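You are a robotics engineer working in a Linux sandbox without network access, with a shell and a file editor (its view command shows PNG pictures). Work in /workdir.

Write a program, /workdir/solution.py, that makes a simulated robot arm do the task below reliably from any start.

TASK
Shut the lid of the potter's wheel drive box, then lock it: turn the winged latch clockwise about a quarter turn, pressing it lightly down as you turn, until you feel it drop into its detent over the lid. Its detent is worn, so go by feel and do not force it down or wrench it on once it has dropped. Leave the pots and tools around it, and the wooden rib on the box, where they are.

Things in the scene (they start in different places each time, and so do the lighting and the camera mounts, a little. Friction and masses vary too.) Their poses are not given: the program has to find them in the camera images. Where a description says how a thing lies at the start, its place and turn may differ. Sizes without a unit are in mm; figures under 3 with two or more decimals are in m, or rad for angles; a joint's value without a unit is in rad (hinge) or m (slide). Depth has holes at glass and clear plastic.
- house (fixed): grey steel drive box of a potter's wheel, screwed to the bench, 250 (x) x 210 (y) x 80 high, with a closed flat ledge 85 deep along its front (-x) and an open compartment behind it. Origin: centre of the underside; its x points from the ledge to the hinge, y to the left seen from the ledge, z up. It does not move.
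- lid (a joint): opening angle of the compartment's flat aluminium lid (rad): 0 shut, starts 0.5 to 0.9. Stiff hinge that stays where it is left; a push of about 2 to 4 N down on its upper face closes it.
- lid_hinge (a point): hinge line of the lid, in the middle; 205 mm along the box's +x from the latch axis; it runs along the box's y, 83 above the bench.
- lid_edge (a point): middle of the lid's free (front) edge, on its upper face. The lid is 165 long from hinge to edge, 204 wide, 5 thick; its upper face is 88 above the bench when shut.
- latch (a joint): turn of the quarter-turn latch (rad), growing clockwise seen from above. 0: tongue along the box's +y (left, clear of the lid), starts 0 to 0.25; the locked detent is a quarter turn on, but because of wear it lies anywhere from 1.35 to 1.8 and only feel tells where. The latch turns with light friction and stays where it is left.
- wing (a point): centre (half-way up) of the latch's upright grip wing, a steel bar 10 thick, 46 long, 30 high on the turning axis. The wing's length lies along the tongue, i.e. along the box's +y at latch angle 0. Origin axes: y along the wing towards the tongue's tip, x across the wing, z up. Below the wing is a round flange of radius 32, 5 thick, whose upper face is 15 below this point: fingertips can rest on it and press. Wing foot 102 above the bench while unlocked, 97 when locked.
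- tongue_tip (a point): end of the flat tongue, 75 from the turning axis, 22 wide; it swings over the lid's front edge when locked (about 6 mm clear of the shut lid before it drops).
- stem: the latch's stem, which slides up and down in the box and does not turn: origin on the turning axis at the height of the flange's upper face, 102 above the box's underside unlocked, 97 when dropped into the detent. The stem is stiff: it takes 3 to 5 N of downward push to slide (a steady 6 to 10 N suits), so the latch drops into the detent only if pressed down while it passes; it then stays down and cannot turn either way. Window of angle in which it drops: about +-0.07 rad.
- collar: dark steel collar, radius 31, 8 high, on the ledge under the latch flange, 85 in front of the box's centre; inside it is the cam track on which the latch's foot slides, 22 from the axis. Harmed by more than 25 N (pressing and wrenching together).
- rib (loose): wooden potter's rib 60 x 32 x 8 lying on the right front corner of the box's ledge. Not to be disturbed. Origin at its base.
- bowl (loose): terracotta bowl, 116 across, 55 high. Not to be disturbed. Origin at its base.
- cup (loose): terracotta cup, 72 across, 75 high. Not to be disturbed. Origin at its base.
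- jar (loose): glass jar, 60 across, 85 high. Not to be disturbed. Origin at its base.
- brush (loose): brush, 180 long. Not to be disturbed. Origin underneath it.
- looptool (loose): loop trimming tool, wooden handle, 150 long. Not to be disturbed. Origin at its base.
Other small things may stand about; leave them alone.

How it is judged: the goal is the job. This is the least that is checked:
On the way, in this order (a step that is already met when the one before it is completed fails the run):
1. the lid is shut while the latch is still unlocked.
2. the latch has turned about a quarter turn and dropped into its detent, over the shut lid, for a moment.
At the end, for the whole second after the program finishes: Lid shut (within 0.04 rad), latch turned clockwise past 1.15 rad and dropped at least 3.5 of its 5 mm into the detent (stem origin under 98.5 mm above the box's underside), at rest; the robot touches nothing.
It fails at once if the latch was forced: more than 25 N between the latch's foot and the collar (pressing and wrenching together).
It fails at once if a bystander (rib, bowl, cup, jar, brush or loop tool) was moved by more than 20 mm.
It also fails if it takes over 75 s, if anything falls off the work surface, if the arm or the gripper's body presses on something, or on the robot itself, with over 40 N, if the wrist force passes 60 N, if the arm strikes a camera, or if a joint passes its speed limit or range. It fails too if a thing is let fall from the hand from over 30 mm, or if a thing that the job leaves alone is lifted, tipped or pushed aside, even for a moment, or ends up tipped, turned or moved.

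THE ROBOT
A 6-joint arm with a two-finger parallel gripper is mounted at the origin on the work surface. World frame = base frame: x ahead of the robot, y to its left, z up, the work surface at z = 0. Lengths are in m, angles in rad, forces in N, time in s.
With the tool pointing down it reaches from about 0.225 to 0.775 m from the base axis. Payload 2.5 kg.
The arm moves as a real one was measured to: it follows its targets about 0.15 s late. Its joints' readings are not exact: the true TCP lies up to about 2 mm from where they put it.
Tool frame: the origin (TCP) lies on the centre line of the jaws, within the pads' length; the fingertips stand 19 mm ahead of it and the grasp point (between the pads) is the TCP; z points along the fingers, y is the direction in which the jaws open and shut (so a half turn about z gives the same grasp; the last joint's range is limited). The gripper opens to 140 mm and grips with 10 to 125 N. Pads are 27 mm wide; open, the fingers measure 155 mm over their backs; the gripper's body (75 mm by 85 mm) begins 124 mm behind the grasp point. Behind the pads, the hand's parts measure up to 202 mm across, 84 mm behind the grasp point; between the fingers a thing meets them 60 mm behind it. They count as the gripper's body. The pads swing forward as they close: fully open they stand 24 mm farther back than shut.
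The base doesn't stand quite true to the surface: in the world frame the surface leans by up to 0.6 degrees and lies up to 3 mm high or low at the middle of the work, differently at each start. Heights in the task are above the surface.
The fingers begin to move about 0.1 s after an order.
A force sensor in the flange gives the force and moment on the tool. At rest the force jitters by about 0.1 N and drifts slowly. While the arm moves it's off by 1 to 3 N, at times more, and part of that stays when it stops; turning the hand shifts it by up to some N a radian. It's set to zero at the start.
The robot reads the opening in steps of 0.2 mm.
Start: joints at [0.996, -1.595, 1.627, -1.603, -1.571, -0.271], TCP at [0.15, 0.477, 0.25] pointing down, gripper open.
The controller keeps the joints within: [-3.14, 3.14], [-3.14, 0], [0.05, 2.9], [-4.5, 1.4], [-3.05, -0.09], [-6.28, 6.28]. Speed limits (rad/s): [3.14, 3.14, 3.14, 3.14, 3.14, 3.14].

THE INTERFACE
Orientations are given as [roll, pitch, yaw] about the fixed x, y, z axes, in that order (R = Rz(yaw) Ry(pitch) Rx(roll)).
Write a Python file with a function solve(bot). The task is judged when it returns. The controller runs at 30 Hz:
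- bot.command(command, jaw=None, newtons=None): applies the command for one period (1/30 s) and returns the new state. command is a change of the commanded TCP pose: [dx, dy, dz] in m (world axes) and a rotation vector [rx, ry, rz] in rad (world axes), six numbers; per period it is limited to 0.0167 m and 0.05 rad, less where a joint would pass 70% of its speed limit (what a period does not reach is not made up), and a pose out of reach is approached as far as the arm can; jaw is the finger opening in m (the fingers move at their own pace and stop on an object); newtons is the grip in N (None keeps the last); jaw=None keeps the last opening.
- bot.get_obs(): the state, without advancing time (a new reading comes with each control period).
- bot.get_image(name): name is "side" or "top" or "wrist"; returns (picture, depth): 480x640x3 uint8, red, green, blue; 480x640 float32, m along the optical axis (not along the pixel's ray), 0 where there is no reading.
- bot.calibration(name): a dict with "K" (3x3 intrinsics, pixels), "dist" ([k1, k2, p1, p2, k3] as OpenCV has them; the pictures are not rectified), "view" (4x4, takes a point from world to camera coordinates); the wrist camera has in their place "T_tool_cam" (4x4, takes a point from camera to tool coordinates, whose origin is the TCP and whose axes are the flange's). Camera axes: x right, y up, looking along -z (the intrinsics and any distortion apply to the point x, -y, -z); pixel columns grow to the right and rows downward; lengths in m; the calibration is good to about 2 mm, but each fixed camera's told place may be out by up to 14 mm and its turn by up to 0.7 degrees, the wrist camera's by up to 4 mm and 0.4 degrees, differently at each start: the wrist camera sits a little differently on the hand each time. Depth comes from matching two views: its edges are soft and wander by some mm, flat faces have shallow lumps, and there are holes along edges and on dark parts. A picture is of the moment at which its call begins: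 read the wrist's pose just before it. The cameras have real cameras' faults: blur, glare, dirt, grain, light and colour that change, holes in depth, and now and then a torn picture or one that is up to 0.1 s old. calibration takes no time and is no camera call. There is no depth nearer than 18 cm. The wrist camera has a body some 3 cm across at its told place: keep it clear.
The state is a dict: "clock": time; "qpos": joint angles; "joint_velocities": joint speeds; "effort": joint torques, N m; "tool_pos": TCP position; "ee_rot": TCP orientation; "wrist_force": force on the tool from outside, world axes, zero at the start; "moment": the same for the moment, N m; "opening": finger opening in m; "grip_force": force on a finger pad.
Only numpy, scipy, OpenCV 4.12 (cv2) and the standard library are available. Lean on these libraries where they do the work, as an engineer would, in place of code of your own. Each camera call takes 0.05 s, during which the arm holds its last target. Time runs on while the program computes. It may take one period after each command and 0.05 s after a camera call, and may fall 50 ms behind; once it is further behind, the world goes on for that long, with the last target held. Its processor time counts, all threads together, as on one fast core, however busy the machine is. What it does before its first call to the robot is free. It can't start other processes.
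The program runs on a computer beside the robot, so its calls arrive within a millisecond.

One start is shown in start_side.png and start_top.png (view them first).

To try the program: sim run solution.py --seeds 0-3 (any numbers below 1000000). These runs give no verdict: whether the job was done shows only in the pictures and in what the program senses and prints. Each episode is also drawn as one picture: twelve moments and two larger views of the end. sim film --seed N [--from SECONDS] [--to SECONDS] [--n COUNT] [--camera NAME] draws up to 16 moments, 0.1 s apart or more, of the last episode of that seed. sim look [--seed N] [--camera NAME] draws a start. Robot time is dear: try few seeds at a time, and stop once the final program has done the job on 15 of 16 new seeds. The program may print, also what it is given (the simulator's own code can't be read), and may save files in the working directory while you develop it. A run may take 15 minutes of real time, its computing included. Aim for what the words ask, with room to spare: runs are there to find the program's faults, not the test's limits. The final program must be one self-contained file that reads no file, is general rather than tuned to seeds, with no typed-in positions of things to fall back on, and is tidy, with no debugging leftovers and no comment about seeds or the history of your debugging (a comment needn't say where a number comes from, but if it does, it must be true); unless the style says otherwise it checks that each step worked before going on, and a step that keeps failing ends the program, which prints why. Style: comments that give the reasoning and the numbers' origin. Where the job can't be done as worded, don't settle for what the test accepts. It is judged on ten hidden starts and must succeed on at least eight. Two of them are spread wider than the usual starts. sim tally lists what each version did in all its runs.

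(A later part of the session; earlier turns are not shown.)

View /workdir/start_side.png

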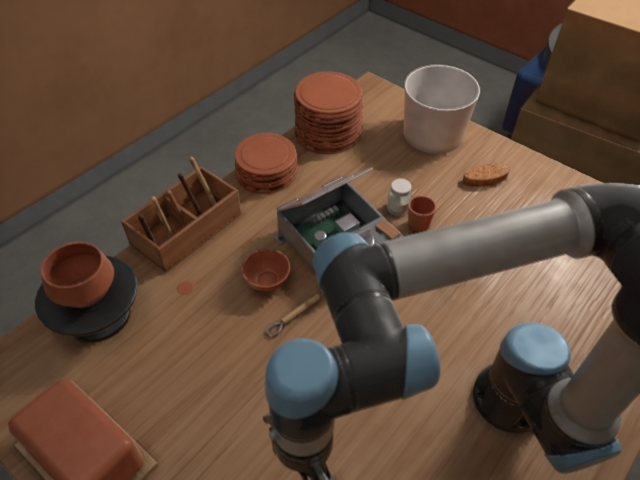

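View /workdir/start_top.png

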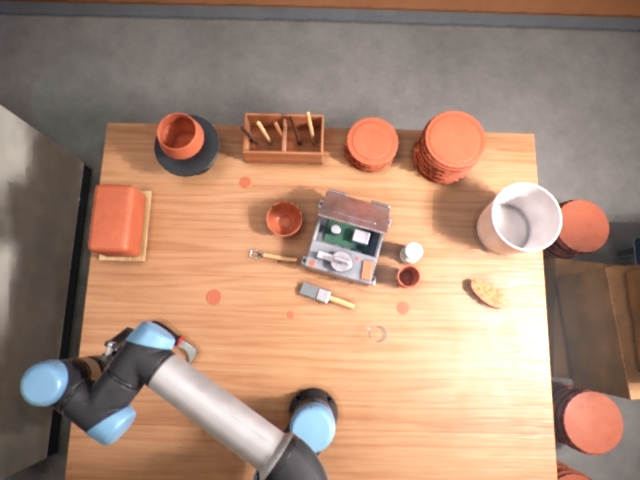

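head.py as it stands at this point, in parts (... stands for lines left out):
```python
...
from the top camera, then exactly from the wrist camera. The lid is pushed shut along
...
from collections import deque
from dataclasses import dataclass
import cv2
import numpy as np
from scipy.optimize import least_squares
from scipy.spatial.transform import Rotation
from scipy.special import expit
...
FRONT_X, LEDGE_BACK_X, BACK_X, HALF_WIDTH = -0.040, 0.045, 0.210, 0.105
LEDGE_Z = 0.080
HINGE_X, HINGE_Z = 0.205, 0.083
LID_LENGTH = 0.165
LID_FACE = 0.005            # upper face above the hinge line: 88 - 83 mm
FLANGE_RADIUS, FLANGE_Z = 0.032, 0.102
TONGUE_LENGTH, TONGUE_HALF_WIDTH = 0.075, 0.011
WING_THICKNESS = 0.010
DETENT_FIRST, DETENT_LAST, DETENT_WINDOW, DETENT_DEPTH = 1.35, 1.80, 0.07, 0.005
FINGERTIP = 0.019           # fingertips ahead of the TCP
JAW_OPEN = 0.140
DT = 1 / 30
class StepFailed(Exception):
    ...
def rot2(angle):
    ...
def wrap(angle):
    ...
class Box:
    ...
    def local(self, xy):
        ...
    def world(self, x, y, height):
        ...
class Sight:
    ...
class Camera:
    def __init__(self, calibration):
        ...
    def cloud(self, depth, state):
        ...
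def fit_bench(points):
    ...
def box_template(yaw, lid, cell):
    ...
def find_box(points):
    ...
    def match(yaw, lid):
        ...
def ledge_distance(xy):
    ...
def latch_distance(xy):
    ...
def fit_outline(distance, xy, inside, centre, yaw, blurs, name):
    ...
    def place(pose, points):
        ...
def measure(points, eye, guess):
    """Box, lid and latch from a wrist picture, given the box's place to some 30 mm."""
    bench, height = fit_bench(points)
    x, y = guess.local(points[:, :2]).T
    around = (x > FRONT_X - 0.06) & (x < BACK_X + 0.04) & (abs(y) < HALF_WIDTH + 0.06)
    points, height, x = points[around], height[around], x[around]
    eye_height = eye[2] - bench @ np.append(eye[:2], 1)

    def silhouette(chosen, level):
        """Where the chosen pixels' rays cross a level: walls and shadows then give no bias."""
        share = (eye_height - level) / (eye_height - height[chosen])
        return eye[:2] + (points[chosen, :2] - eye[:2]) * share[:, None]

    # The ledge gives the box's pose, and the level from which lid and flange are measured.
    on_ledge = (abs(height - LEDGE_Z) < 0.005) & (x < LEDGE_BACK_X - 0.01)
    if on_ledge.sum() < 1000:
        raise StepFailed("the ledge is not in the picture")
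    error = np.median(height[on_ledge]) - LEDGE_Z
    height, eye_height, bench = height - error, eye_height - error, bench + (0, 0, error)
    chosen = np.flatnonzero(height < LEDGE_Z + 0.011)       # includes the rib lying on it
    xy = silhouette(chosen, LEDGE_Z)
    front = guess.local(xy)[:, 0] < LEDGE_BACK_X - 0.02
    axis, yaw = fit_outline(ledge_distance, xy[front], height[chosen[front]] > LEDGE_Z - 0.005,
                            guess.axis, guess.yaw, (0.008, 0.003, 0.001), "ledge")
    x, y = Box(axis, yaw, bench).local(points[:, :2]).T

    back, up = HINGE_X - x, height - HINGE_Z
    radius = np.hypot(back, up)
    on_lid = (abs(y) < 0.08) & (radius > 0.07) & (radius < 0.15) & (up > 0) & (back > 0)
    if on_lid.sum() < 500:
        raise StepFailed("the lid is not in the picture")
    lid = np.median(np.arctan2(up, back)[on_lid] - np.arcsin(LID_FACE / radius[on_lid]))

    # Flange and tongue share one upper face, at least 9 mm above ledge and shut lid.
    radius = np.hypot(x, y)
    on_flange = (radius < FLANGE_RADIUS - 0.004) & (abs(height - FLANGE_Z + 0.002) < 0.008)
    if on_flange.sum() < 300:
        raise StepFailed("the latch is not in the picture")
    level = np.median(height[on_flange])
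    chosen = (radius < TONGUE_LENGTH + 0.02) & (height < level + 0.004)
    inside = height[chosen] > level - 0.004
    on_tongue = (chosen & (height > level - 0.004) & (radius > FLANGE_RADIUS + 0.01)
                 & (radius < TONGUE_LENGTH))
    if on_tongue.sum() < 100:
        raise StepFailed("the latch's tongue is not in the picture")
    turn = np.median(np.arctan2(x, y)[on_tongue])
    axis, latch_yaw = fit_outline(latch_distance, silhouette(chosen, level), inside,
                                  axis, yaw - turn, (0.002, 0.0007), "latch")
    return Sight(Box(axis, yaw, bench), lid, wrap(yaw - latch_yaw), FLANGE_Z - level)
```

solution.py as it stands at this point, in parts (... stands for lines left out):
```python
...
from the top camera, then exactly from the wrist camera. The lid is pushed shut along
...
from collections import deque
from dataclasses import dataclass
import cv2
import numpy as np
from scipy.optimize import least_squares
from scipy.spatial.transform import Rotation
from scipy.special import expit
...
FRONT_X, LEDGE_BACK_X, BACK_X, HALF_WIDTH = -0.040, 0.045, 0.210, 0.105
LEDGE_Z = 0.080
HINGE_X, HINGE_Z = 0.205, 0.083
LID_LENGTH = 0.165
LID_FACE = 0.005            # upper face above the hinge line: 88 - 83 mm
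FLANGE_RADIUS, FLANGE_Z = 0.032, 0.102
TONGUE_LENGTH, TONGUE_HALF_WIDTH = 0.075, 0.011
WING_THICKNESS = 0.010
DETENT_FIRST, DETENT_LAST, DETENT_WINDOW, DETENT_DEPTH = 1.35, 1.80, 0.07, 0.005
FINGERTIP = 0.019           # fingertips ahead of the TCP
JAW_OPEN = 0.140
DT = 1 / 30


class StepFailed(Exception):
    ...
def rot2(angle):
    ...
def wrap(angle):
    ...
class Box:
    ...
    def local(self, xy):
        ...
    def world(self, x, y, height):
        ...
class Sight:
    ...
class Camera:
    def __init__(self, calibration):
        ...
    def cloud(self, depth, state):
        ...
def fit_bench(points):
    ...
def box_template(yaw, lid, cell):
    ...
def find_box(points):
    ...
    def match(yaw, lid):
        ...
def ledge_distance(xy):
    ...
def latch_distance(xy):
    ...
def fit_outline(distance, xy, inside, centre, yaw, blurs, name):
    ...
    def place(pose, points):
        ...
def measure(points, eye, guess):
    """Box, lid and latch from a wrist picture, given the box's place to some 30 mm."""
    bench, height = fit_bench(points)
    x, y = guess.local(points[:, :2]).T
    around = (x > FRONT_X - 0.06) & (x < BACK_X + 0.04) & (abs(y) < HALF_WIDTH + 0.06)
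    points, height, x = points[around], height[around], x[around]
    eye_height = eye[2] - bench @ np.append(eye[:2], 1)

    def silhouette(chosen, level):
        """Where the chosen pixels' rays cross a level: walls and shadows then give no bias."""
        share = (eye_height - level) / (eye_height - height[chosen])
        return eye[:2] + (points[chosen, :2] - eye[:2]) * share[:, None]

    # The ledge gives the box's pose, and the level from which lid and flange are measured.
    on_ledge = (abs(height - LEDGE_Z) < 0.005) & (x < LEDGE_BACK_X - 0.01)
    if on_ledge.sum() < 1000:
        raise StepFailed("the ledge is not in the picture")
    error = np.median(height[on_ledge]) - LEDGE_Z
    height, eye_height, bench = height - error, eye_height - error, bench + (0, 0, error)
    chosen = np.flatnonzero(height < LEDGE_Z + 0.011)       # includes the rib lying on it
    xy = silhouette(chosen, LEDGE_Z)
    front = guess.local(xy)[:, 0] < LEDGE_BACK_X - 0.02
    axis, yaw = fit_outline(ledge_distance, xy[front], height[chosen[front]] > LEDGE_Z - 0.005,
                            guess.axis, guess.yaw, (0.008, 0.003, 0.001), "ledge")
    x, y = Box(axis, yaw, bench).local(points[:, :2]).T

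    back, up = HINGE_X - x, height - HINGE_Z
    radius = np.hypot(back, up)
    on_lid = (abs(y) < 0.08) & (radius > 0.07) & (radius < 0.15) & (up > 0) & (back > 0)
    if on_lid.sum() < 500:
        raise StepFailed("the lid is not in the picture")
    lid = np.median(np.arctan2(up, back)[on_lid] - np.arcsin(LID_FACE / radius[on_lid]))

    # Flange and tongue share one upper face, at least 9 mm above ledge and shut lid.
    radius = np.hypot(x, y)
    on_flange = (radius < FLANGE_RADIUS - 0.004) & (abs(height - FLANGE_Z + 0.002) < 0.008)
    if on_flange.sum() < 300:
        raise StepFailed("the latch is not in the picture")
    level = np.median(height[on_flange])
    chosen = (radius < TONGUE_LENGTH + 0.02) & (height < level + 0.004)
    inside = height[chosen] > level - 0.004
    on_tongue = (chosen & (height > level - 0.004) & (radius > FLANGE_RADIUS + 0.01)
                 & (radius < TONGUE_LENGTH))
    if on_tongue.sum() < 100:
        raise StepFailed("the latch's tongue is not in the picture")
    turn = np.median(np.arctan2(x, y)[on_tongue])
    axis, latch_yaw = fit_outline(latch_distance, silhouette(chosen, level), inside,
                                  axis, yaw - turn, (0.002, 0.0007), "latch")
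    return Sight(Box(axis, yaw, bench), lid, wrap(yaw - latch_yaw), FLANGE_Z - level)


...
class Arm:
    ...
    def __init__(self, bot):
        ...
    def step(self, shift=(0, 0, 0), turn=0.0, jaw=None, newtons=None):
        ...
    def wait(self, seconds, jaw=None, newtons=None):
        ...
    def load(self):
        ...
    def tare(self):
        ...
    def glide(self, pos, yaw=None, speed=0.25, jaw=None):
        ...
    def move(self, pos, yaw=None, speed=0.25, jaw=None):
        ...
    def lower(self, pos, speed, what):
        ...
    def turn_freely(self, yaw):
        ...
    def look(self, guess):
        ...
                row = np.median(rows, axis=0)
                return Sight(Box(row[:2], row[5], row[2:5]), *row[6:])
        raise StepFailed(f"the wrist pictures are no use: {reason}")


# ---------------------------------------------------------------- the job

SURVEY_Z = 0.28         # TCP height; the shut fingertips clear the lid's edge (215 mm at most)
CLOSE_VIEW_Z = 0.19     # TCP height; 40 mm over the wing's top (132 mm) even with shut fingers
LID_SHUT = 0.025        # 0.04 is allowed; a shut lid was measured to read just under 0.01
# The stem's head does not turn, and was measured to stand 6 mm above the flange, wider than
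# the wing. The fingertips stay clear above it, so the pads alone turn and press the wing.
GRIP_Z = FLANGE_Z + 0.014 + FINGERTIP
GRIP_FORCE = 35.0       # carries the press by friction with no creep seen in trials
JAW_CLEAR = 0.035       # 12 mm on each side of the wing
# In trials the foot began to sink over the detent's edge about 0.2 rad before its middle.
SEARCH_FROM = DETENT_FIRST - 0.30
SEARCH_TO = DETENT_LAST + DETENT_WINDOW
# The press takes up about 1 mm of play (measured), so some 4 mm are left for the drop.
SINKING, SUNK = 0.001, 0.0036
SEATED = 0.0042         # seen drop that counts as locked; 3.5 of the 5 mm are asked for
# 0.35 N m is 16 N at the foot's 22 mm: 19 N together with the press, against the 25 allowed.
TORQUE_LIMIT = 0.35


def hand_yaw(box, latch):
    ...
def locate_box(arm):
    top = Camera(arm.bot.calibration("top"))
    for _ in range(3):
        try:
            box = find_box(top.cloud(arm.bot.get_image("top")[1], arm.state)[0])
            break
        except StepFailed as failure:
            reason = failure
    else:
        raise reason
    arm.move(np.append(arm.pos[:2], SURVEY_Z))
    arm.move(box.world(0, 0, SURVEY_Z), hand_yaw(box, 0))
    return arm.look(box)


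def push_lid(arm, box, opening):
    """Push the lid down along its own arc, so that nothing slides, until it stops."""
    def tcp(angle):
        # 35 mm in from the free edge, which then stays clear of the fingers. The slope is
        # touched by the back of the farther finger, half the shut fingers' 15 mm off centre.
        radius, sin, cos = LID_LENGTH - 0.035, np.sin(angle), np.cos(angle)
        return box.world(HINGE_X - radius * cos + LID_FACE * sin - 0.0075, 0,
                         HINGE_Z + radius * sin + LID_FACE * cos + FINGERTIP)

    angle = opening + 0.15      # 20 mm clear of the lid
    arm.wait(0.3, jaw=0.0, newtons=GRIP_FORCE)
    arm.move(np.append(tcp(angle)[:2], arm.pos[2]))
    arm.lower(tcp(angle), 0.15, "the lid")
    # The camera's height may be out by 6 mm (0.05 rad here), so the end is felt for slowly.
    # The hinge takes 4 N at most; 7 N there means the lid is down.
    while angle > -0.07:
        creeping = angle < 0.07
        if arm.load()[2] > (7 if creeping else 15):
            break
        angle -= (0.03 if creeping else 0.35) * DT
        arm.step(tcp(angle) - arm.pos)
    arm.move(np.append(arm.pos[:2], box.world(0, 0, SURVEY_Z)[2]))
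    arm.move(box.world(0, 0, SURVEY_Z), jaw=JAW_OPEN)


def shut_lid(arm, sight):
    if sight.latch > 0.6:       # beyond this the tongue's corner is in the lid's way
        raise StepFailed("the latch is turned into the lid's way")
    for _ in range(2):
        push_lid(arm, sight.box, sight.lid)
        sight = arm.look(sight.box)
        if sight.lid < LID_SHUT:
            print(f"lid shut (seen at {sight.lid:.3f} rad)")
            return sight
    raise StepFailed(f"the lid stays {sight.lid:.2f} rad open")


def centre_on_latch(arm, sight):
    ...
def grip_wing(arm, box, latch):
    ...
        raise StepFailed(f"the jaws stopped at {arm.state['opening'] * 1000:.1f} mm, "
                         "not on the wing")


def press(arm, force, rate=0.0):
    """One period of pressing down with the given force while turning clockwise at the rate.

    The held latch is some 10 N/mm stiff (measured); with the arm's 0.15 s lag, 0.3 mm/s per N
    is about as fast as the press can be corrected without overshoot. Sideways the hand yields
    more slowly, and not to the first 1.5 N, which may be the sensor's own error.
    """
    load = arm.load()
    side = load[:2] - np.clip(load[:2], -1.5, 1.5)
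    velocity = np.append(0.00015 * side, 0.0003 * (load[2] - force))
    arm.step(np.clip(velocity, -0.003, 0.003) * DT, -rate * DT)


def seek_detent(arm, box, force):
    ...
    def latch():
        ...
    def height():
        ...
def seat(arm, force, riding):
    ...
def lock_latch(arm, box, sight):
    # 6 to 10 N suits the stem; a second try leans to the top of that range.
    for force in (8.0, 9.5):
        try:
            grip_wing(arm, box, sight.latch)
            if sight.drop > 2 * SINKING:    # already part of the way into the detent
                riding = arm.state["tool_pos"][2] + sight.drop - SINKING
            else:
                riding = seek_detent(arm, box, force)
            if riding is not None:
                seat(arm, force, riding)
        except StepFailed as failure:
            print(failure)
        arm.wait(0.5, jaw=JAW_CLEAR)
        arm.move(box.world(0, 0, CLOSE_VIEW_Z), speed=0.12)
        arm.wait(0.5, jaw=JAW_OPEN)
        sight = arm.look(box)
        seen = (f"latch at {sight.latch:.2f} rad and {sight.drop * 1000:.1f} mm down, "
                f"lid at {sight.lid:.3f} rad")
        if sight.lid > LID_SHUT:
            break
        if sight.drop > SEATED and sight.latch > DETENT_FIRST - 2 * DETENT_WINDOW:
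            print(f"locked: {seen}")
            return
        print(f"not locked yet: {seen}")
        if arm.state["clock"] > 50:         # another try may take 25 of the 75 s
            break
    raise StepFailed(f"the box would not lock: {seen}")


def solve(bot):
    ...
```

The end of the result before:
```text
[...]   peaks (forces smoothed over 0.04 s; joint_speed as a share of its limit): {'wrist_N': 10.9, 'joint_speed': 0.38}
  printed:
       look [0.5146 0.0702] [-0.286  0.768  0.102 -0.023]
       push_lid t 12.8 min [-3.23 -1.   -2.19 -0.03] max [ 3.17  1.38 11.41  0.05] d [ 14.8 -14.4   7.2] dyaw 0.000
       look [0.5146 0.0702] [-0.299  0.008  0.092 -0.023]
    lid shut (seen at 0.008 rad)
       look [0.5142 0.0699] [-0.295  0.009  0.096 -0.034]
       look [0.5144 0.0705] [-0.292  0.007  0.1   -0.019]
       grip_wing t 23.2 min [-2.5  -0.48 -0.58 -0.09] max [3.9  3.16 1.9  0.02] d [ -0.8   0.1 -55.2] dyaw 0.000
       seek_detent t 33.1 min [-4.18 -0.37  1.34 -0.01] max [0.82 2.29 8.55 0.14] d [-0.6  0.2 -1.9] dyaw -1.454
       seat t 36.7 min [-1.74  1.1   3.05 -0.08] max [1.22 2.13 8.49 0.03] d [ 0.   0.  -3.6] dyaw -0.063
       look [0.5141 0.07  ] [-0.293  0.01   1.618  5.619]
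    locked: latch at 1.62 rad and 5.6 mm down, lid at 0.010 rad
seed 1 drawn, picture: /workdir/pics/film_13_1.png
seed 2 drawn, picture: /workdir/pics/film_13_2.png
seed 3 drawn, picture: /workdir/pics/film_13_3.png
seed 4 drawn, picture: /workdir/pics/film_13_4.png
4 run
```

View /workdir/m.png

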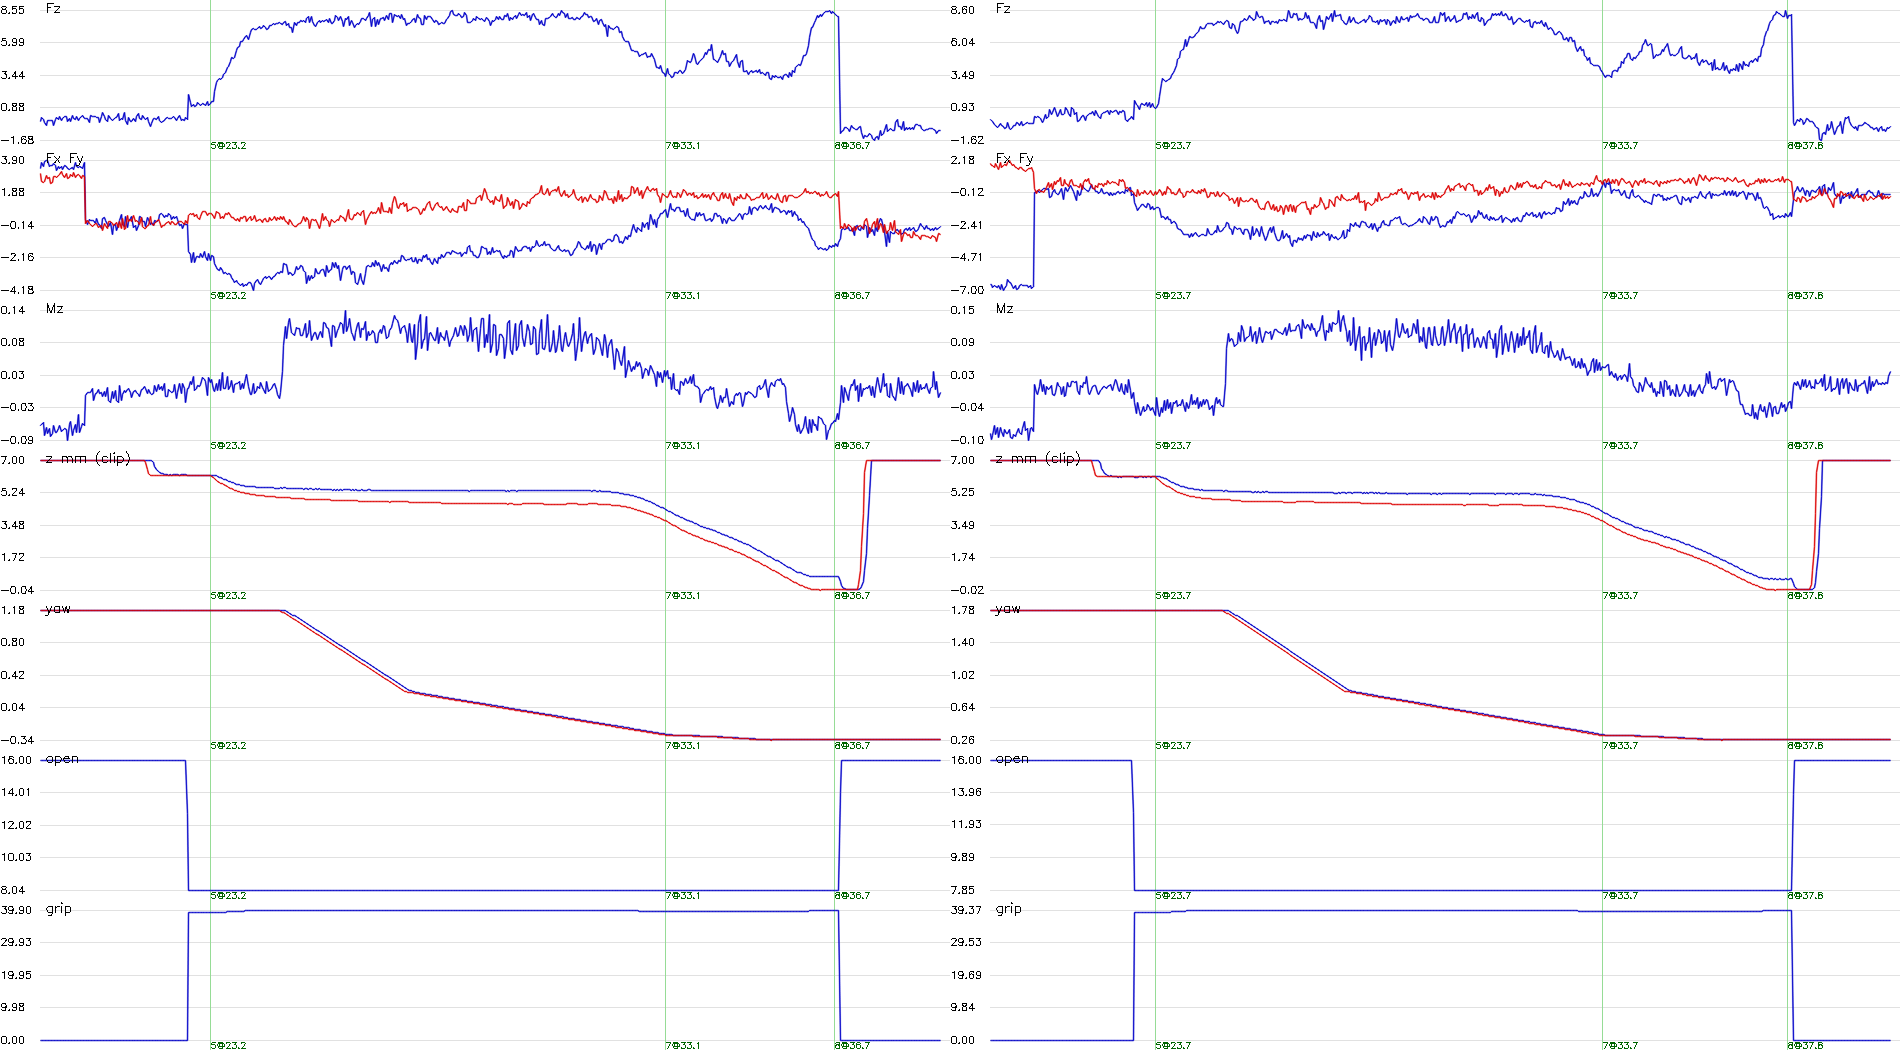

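```bash
cd /workdir; python3 - <<'E'
s=open('tail.py').read()
def rep(a,b):
    global s
    assert a in s,a
    s=s.replace(a,b)
rep("""touched by the back of the farther finger, half the shut fingers' 15 mm off centre.""","""touched by the back of the nearer finger, half the shut fingers' 15 mm off centre.""")
rep("LID_FACE * sin - 0.0075","LID_FACE * sin + 0.0075")
rep("# The press takes up about 1 mm of play (measured), so some 4 mm are left for the drop.","# Measured: the press takes up about 1 mm of play, and the detent then gives some 4.5 mm more.\n# Sinking by the first figure stops the search; by the second, all turning.")
rep("> 50:         # another try may take 25 of the 75 s","> 47:         # another try may take 28 of the 75 s")
rep("FLANGE_Z + 0.014","FLANGE_Z + 0.014")
open('tail.py','w').write(s)
s=open('head.py').read()
rep("DETENT_FIRST, DETENT_LAST, DETENT_WINDOW, DETENT_DEPTH = 1.35, 1.80, 0.07, 0.005","DETENT_FIRST, DETENT_LAST, DETENT_WINDOW = 1.35, 1.80, 0.07")
open('head.py','w').write(s)
E
cat head.py tail.py > solution.py
cat > t3.py <<'E'
from head import *
import pickle,glob
rng=np.random.default_rng(0)
for f in sorted(glob.glob('data/q_*')):
    d=pickle.load(open(f,'rb'));top=Camera(d['top_cal']);w=Camera(d['wrist_cal'])
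    P=top.cloud(d['top'][0][1],None)[0];b=find_box(P)
    for a,sh in((.6,(0,.1)),(-.7,(.1,-.15))):
        Q=P.copy();Q[:,:2]=(P[:,:2]-b.axis)@rot2(a).T+b.axis+sh;c=find_box(Q);print('moved',(c.axis-b.axis-sh).round(3),round(c.yaw-b.yaw-a,2))
    o,ims=d['shots'][0];P,e=w.cloud(ims[0][1],o);s0=measure(P,e,b)
    for r in(.03,.04):
      bad=[]
      for t in np.arange(0,6.28,.4):
        g=Box(s0.box.axis+r*np.array([np.cos(t),np.sin(t)]),s0.box.yaw+rng.uniform(-.08,.08),b.bench)
        try:
            s=measure(P,e,g)
            if np.linalg.norm(s.box.axis-s0.box.axis)>.001 or abs(s.box.yaw-s0.box.yaw)>.03: bad.append((round(t,1),'wrong',s.box.axis-s0.box.axis,s.box.yaw-s0.box.yaw))
        except StepFailed as x: bad.append((round(t,1),str(x)))
      print(r,bad)
E
python3 t3.py
sed 's/for force in (8.0, 9.5)/for force in (1.5, 9.5)/' solution.py | cat - dev.py > exp.py; sim run exp.py --seeds 5
```

```text
moved [ 0.    -0.004] 0.04
moved [-0.004 -0.002] 0.02
0.03 []
0.04 []
moved [-0.008  0.004] -0.04
moved [-0.004  0.006] -0.01
0.03 []
0.04 [(np.float64(6.0), 'the latch is not in the picture')]
moved [0.    0.004] -0.0
moved [ 0.004 -0.002] -0.01
0.03 []
0.04 [(np.float64(0.4), 'the latch is not in the picture')]
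moved [ 0.    -0.004] 0.04
moved [-0.004 -0.002] 0.03
0.03 []
0.04 []
seed 5: ran (56.95 s, 0.7 s of it while the program computed)
  peaks (forces smoothed over 0.04 s; joint_speed as a share of its limit): {'wrist_N': 10.77, 'joint_speed': 0.38}
  printed:
       look [0.4914 0.0351] [-0.152  0.539  0.108 -0.049]
       push_lid t 12.5 min [-2.6  -1.17 -1.56 -0.04] max [ 2.51  1.32 10.33  0.05] d [6.1 0.9 3.8] dyaw 0.000
       look [0.4916 0.0352] [-0.151  0.007  0.102 -0.04 ]
    lid shut (seen at 0.007 rad)
       look [0.4913 0.0307] [-0.157  0.009  0.097 -0.069]
       look [0.4915 0.0352] [-0.151  0.007  0.099  0.021]
       grip_wing t 22.9 min [-2.65 -4.05 -0.76 -0.21] max [3.11 0.67 2.57 0.02] d [ -2.4  -2.1 -55. ] dyaw 0.003
       seek_detent t 36.2 min [-2.77 -0.39  0.7  -0.03] max [-0.78  0.96  2.45  0.07] d [-0.2 -0.  -0. ] dyaw -1.760
       look [0.4909 0.0308] [-0.158  0.01   1.865  0.182]
    not locked yet: latch at 1.86 rad and 0.2 mm down, lid at 0.010 rad
       grip_wing t 42.4 min [-1.05 -0.86 -1.26 -0.05] max [0.36 0.69 1.38 0.03] d [ -0.  -0. -55.] dyaw 0.007
       seek_detent t 49.7 min [-3.92 -0.47 -1.07 -0.1 ] max [0.74 2.36 9.67 0.15] d [-0.1  0.2 -1.7] dyaw 0.489
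       seat t 53.1 min [-2.47  0.16  3.82 -0.06] max [ 0.99  1.11 10.33  0.06] d [ 0.  -0.  -3.6] dyaw -0.073
       look [0.4918 0.0314] [-0.158  0.01   1.455  5.541]
    locked: latch at 1.45 rad and 5.5 mm down, lid at 0.010 rad
seed 5 drawn, picture: /workdir/pics/film_14_5.png
1 run
```

```bash
cd /workdir; python3 - <<'E'
s=open('head.py').read()
a=s[s.index("    front = guess.local(xy)"):s.index("    x, y = Box(axis, yaw, bench).local")]
b='''    inside = height[chosen] > LEDGE_Z - 0.005
    axis, yaw = guess.axis, guess.yaw
    for blurs in ((0.012, 0.004, 0.0015), (0.002, 0.001)):  # again, with the front part well known
        front = Box(axis, yaw, bench).local(xy)[:, 0] < LEDGE_BACK_X - 0.02
        axis, yaw = fit_outline(ledge_distance, xy[front], inside[front], axis, yaw, blurs, "ledge")
'''
open('head2.py','w').write(s.replace(a,b))
E
sed 's/from head /from head2 /; s/(.03,.04)/(.03,.04,.045)/' t3.py > t4.py; python3 t4.py | grep -v moved; sed 's/from head /from head2 /' t.py > t5.py; python3 t5.py | head -16
```

```text
0.03 []
0.04 []
0.045 []
0.03 []
0.04 []
0.045 []
0.03 []
0.04 []
0.045 []
0.03 []
0.04 []
0.045 []
top Box(axis=array([ 0.516, -0.016]), yaw=np.float64(0.04840734641020503), bench=array([ 0.0079, -0.0048,  0.001 ])) 0.6535254510000001
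top Box(axis=array([ 0.516, -0.016]), yaw=np.float64(0.04840734641020503), bench=array([ 0.0078, -0.0049,  0.001 ])) 0.64839231
[ 0.5038 -0.0088] [ 0.0498  0.5561  0.0965 -0.0002 -0.0023  0.3056]
[ 0.5038 -0.0087] [ 0.0481  0.5549  0.0965 -0.0002 -0.0023  0.367 ]
[ 0.5032 -0.0086] [ 0.0534  0.5531  0.1064 -0.0002 -0.0025  0.3707]
[ 0.5032 -0.0086] [ 0.054   0.5517  0.1087 -0.0002 -0.0024  0.3378]
[ 0.5028 -0.008 ] [ 0.0515  0.5308  0.1052 -0.0001 -0.0021  0.3681]
[ 0.5028 -0.0079] [ 0.0521  0.5312  0.1076 -0.0001 -0.0021  0.3212]
top Box(axis=array([ 0.5  , -0.016]), yaw=np.float64(-0.2915926535897948), bench=array([0.0059, 0.0092, 0.0072])) 0.6442138059999998
top Box(axis=array([ 0.5  , -0.016]), yaw=np.float64(-0.2915926535897948), bench=array([0.006 , 0.0096, 0.0072])) 0.6481432289999995
[ 0.4804 -0.0184] [-0.289   0.7625  0.1921  0.     -0.0028  0.3243]
[ 0.4804 -0.0185] [-0.2996  0.7629  0.1754  0.     -0.0028  0.3381]
[ 0.4797 -0.0187] [-0.2919  0.7623  0.1792 -0.0001 -0.0028  0.3686]
[ 0.4797 -0.0188] [-0.2879  0.7616  0.1853 -0.     -0.0028  0.3813]
[ 0.4751 -0.0171] [-0.2892  0.7411  0.1885 -0.0001 -0.0031  0.3518]
[ 0.4752 -0.0171] [-0.2904  0.7415  0.1839 -0.0001 -0.0031  0.3664]
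```

```bash
cd /workdir; mv head2.py head.py; cat head.py tail.py > solution.py; sim run solution.py --seeds 100-107
```

```text
seed 100: ran (41.12 s, 0.68 s of it while the program computed)
  peaks (forces smoothed over 0.04 s; joint_speed as a share of its limit): {'wrist_N': 12.34, 'joint_speed': 0.38}
  printed:
    lid shut (seen at 0.007 rad)
    locked: latch at 1.61 rad and 5.5 mm down, lid at 0.009 rad
seed 101: ran (42.46 s, 0.79 s of it while the program computed)
  peaks (forces smoothed over 0.04 s; joint_speed as a share of its limit): {'wrist_N': 11.21, 'joint_speed': 0.38}
  printed:
    lid shut (seen at 0.007 rad)
    locked: latch at 1.64 rad and 5.4 mm down, lid at 0.009 rad
seed 102: ran (41.98 s, 0.81 s of it while the program computed)
  peaks (forces smoothed over 0.04 s; joint_speed as a share of its limit): {'wrist_N': 10.34, 'joint_speed': 0.38}
  printed:
    lid shut (seen at 0.008 rad)
    locked: latch at 1.66 rad and 5.6 mm down, lid at 0.010 rad
seed 103: ran (40.4 s, 0.7 s of it while the program computed)
  peaks (forces smoothed over 0.04 s; joint_speed as a share of its limit): {'wrist_N': 10.03, 'joint_speed': 0.38}
  printed:
    lid shut (seen at 0.008 rad)
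    locked: latch at 1.42 rad and 5.6 mm down, lid at 0.009 rad
seed 104: ran (40.58 s, 0.81 s of it while the program computed)
  peaks (forces smoothed over 0.04 s; joint_speed as a share of its limit): {'wrist_N': 11.13, 'joint_speed': 0.37}
  printed:
    lid shut (seen at 0.008 rad)
    locked: latch at 1.58 rad and 5.5 mm down, lid at 0.010 rad
seed 105: ran (41.74 s, 0.81 s of it while the program computed)
  peaks (forces smoothed over 0.04 s; joint_speed as a share of its limit): {'wrist_N': 11.28, 'joint_speed': 0.38}
  printed:
    lid shut (seen at 0.008 rad)
    locked: latch at 1.65 rad and 5.6 mm down, lid at 0.010 rad
seed 106: ran (41.76 s, 0.69 s of it while the program computed)
  peaks (forces smoothed over 0.04 s; joint_speed as a share of its limit): {'wrist_N': 11.53, 'joint_speed': 0.38}
  printed:
    lid shut (seen at 0.007 rad)
    locked: latch at 1.43 rad and 5.6 mm down, lid at 0.009 rad
seed 107: ran (40.58 s, 0.68 s of it while the program computed)
  peaks (forces smoothed over 0.04 s; joint_speed as a share of its limit): {'wrist_N': 10.56, 'joint_speed': 0.38}
  printed:
    lid shut (seen at 0.007 rad)
    locked: latch at 1.46 rad and 5.5 mm down, lid at 0.009 rad
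seed 100 drawn, picture: /workdir/pics/film_22_100.png
seed 101 drawn, picture: /workdir/pics/film_22_101.png
seed 102 drawn, picture: /workdir/pics/film_22_102.png
seed 103 drawn, picture: /workdir/pics/film_22_103.png
seed 104 drawn, picture: /workdir/pics/film_22_104.png
seed 105 drawn, picture: /workdir/pics/film_22_105.png
seed 106 drawn, picture: /workdir/pics/film_22_106.png
seed 107 drawn, picture: /workdir/pics/film_22_107.png
8 run
```

View /workdir/pics/film_22_102.png

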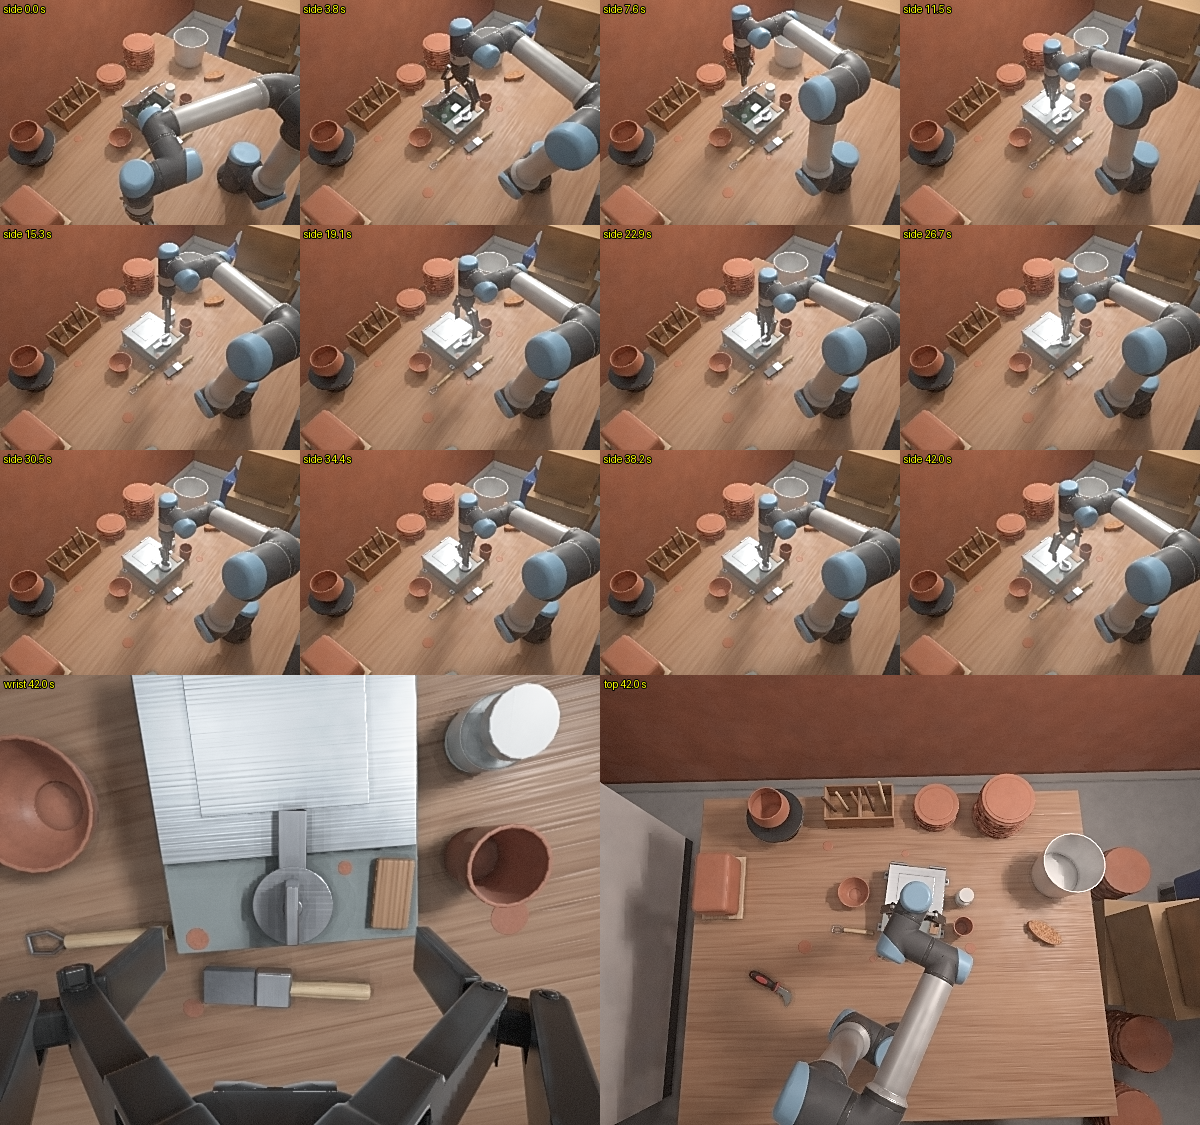

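```bash
cd /workdir; python3 - <<'E'
s=open('solution.py').read()
def rep(a,b):
    global s
    assert s.count(a)==1,a
    s=s.replace(a,b)
rep("if sight.latch > 0.6:       # beyond this the tongue's corner is in the lid's way","if sight.latch > 0.4:       # here the tongue's corner reaches the lid's edge, 40 mm out")
rep("SURVEY_Z = 0.28 ","SURVEY_X = 0.05         # towards the hinge, so that a steep lid is not seen edge-on\nSURVEY_Z = 0.28 ")
rep("arm.move(box.world(0, 0, SURVEY_Z), hand_yaw","arm.move(box.world(SURVEY_X, 0, SURVEY_Z), hand_yaw")
rep("arm.move(box.world(0, 0, SURVEY_Z), jaw","arm.move(box.world(SURVEY_X, 0, SURVEY_Z), jaw")
rep("40 mm over the wing's top (132 mm) even with shut fingers","even shut, the fingertips are 39 mm over the wing's top")
rep("# carries the press by friction with no creep seen in trials","# ample for pad friction to carry a press of up to 10 N")
rep("# In trials the foot began to sink over the detent's edge about 0.2 rad before its middle.","# Measured: the foot starts to sink about 0.15 rad before it is fully down. Twice that is allowed.")
rep("to some 30 mm","to some 40 mm")
rep("""    The held latch is some 10 N/mm stiff (measured); with the arm's 0.15 s lag, 0.3 mm/s per N
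    is about as fast as the press can be corrected without overshoot. Sideways the hand yields
    more slowly, and not to the first 1.5 N, which may be the sensor's own error.""","""    The held latch is some 10 N/mm stiff (measured), so 0.3 mm/s per N corrects the press in
    about 0.3 s, twice the arm's lag, which keeps it steady. Sideways the hand yields more
    slowly, and not to the first 1.5 N, which may be the sensor's own error.""")
open('solution.py','w').write(s)
E
sim run solution.py --seeds 6,200-202 | grep -v drawn
```

```text
seed 6: ran (42.34 s, 0.91 s of it while the program computed)
  peaks (forces smoothed over 0.04 s; joint_speed as a share of its limit): {'wrist_N': 11.97, 'joint_speed': 0.38}
  printed:
    lid shut (seen at 0.007 rad)
    locked: latch at 1.56 rad and 5.5 mm down, lid at 0.010 rad
seed 200: ran (40.44 s, 0.74 s of it while the program computed)
  peaks (forces smoothed over 0.04 s; joint_speed as a share of its limit): {'wrist_N': 10.17, 'joint_speed': 0.38}
  printed:
    lid shut (seen at 0.007 rad)
    locked: latch at 1.51 rad and 5.5 mm down, lid at 0.010 rad
seed 201: ran (37.97 s, 0.83 s of it while the program computed)
  peaks (forces smoothed over 0.04 s; joint_speed as a share of its limit): {'wrist_N': 10.27, 'joint_speed': 0.38}
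  printed:
    lid shut (seen at 0.007 rad)
    locked: latch at 1.36 rad and 5.5 mm down, lid at 0.009 rad
seed 202: ran (40.44 s, 0.91 s of it while the program computed)
  peaks (forces smoothed over 0.04 s; joint_speed as a share of its limit): {'wrist_N': 11.25, 'joint_speed': 0.38}
  printed:
    lid shut (seen at 0.008 rad)
    locked: latch at 1.52 rad and 5.6 mm down, lid at 0.009 rad
4 run
```

```bash
cd /workdir; sim run solution.py --seeds 203-215 > final.txt; grep -v -e drawn -e printed final.txt | sed 's/(forces.*limit)//'; sim tally; python3 - <<'E'
import cv2,glob,numpy as np
ims=[]
for s in range(200,216):
    im=cv2.imread(sorted(glob.glob(f'pics/film_*_{s}.png'))[-1]);ims.append(cv2.resize(im[675:,:600],(440,330)))
cv2.imwrite('m.png',np.vstack([np.hstack(ims[i:i+4]) for i in range(0,16,4)]))
E
```

View /workdir/m.png

```text
seed 203: ran (38.79 s, 0.76 s of it while the program computed)
  peaks : {'wrist_N': 10.82, 'joint_speed': 0.38}
    lid shut (seen at 0.007 rad)
    locked: latch at 1.54 rad and 5.6 mm down, lid at 0.009 rad
seed 204: ran (36.88 s, 0.94 s of it while the program computed)
  peaks : {'wrist_N': 9.97, 'joint_speed': 0.38}
    lid shut (seen at 0.008 rad)
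    locked: latch at 1.32 rad and 5.6 mm down, lid at 0.009 rad
seed 205: ran (41.43 s, 0.77 s of it while the program computed)
  peaks : {'wrist_N': 11.03, 'joint_speed': 0.38}
    lid shut (seen at 0.007 rad)
    locked: latch at 1.48 rad and 5.6 mm down, lid at 0.009 rad
seed 206: ran (41.85 s, 0.92 s of it while the program computed)
  peaks : {'wrist_N': 10.98, 'joint_speed': 0.38}
    lid shut (seen at 0.007 rad)
    locked: latch at 1.64 rad and 5.5 mm down, lid at 0.010 rad
seed 207: ran (41.26 s, 0.66 s of it while the program computed)
  peaks : {'wrist_N': 11.04, 'joint_speed': 0.38}
    lid shut (seen at 0.007 rad)
    locked: latch at 1.63 rad and 5.5 mm down, lid at 0.010 rad
seed 208: ran (41.65 s, 0.85 s of it while the program computed)
  peaks : {'wrist_N': 12.53, 'joint_speed': 0.37}
    lid shut (seen at 0.007 rad)
    locked: latch at 1.63 rad and 5.6 mm down, lid at 0.009 rad
seed 209: ran (42.11 s, 0.94 s of it while the program computed)
  peaks : {'wrist_N': 11.05, 'joint_speed': 0.38}
    lid shut (seen at 0.007 rad)
    locked: latch at 1.60 rad and 5.6 mm down, lid at 0.009 rad
seed 210: ran (39.33 s, 0.73 s of it while the program computed)
  peaks : {'wrist_N': 10.63, 'joint_speed': 0.38}
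    lid shut (seen at 0.007 rad)
    locked: latch at 1.46 rad and 5.5 mm down, lid at 0.009 rad
seed 211: ran (41.18 s, 0.65 s of it while the program computed)
  peaks : {'wrist_N': 11.16, 'joint_speed': 0.38}
    lid shut (seen at 0.008 rad)
    locked: latch at 1.66 rad and 5.5 mm down, lid at 0.010 rad
seed 212: ran (43.97 s, 0.63 s of it while the program computed)
  peaks : {'wrist_N': 10.64, 'joint_speed': 0.38}
    lid shut (seen at 0.008 rad)
    locked: latch at 1.70 rad and 5.4 mm down, lid at 0.010 rad
seed 213: ran (41.22 s, 0.72 s of it while the program computed)
  peaks : {'wrist_N': 10.36, 'joint_speed': 0.38}
    lid shut (seen at 0.007 rad)
    locked: latch at 1.63 rad and 5.6 mm down, lid at 0.009 rad
seed 214: ran (43.32 s, 0.68 s of it while the program computed)
  peaks : {'wrist_N': 10.78, 'joint_speed': 0.38}
    lid shut (seen at 0.007 rad)
    locked: latch at 1.68 rad and 5.6 mm down, lid at 0.009 rad
seed 215: ran (41.79 s, 0.69 s of it while the program computed)
  peaks : {'wrist_N': 9.64, 'joint_speed': 0.38}
    lid shut (seen at 0.007 rad)
    locked: latch at 1.48 rad and 5.6 mm down, lid at 0.009 rad
13 run
version 1, probe.py: 1 runs, on seeds 0; peak wrist force 0 N, highest fall 0 mm, largest shift of a thing to be left alone 0 mm
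version 2, probe.py: 4 runs, on seeds 1-4; peak wrist force 0 N, highest fall 0 mm, largest shift of a thing to be left alone 0 mm
version 3, exp.py: 2 runs, on seeds 1-2; peak wrist force 18 N, highest fall 0 mm, largest shift of a thing to be left alone 0 mm
version 4, exp.py: 2 runs, on seeds 1-2; peak wrist force 17 N, highest fall 0 mm, largest shift of a thing to be left alone 0 mm
version 5, exp.py: 4 runs, on seeds 1-4; peak wrist force 12 N, highest fall 0 mm, largest shift of a thing to be left alone 0 mm
version 6, exp.py: 1 runs, on seeds 5; peak wrist force 11 N, highest fall 0 mm, largest shift of a thing to be left alone 0 mm
version 7, solution.py: 8 runs, on seeds 100-107; peak wrist force 12 N, highest fall 0 mm, largest shift of a thing to be left alone 0 mm
version 8, solution.py as it stands: 17 runs, on seeds 6,200-215; peak wrist force 12 N, highest fall 0 mm, largest shift of a thing to be left alone 0 mm
```

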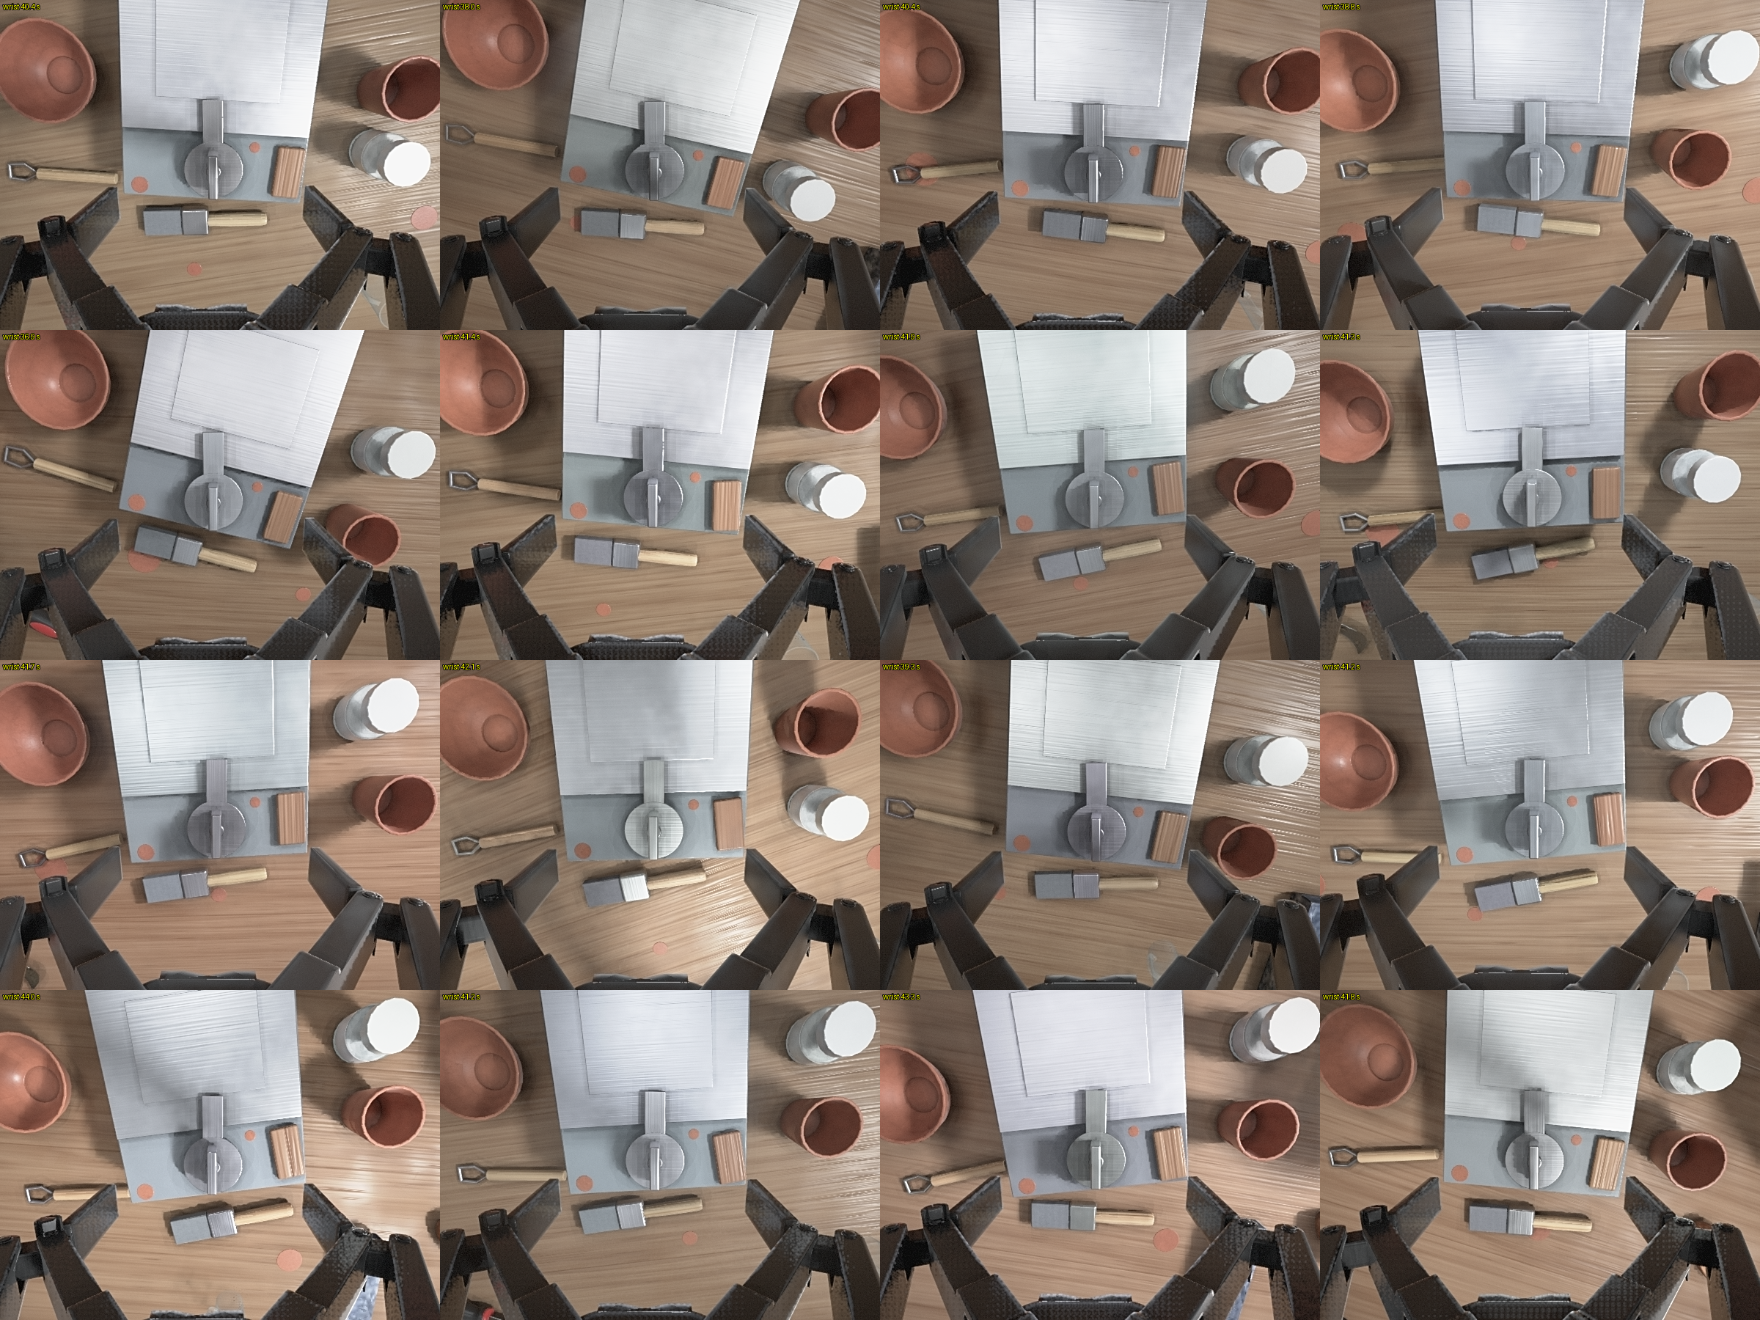

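```bash
cd /workdir; rm -rf data __pycache__ probe.py util.py v.py t.py t[2-5].py head.py tail.py exp.py exp_tail.py dev.py plot.py m.png final.txt; ls; grep -nE "open\(|seed|pickle" solution.py; wc -l solution.py
```

```text
pics
solution.py
start_side.png
start_top.png
531 solution.py
```

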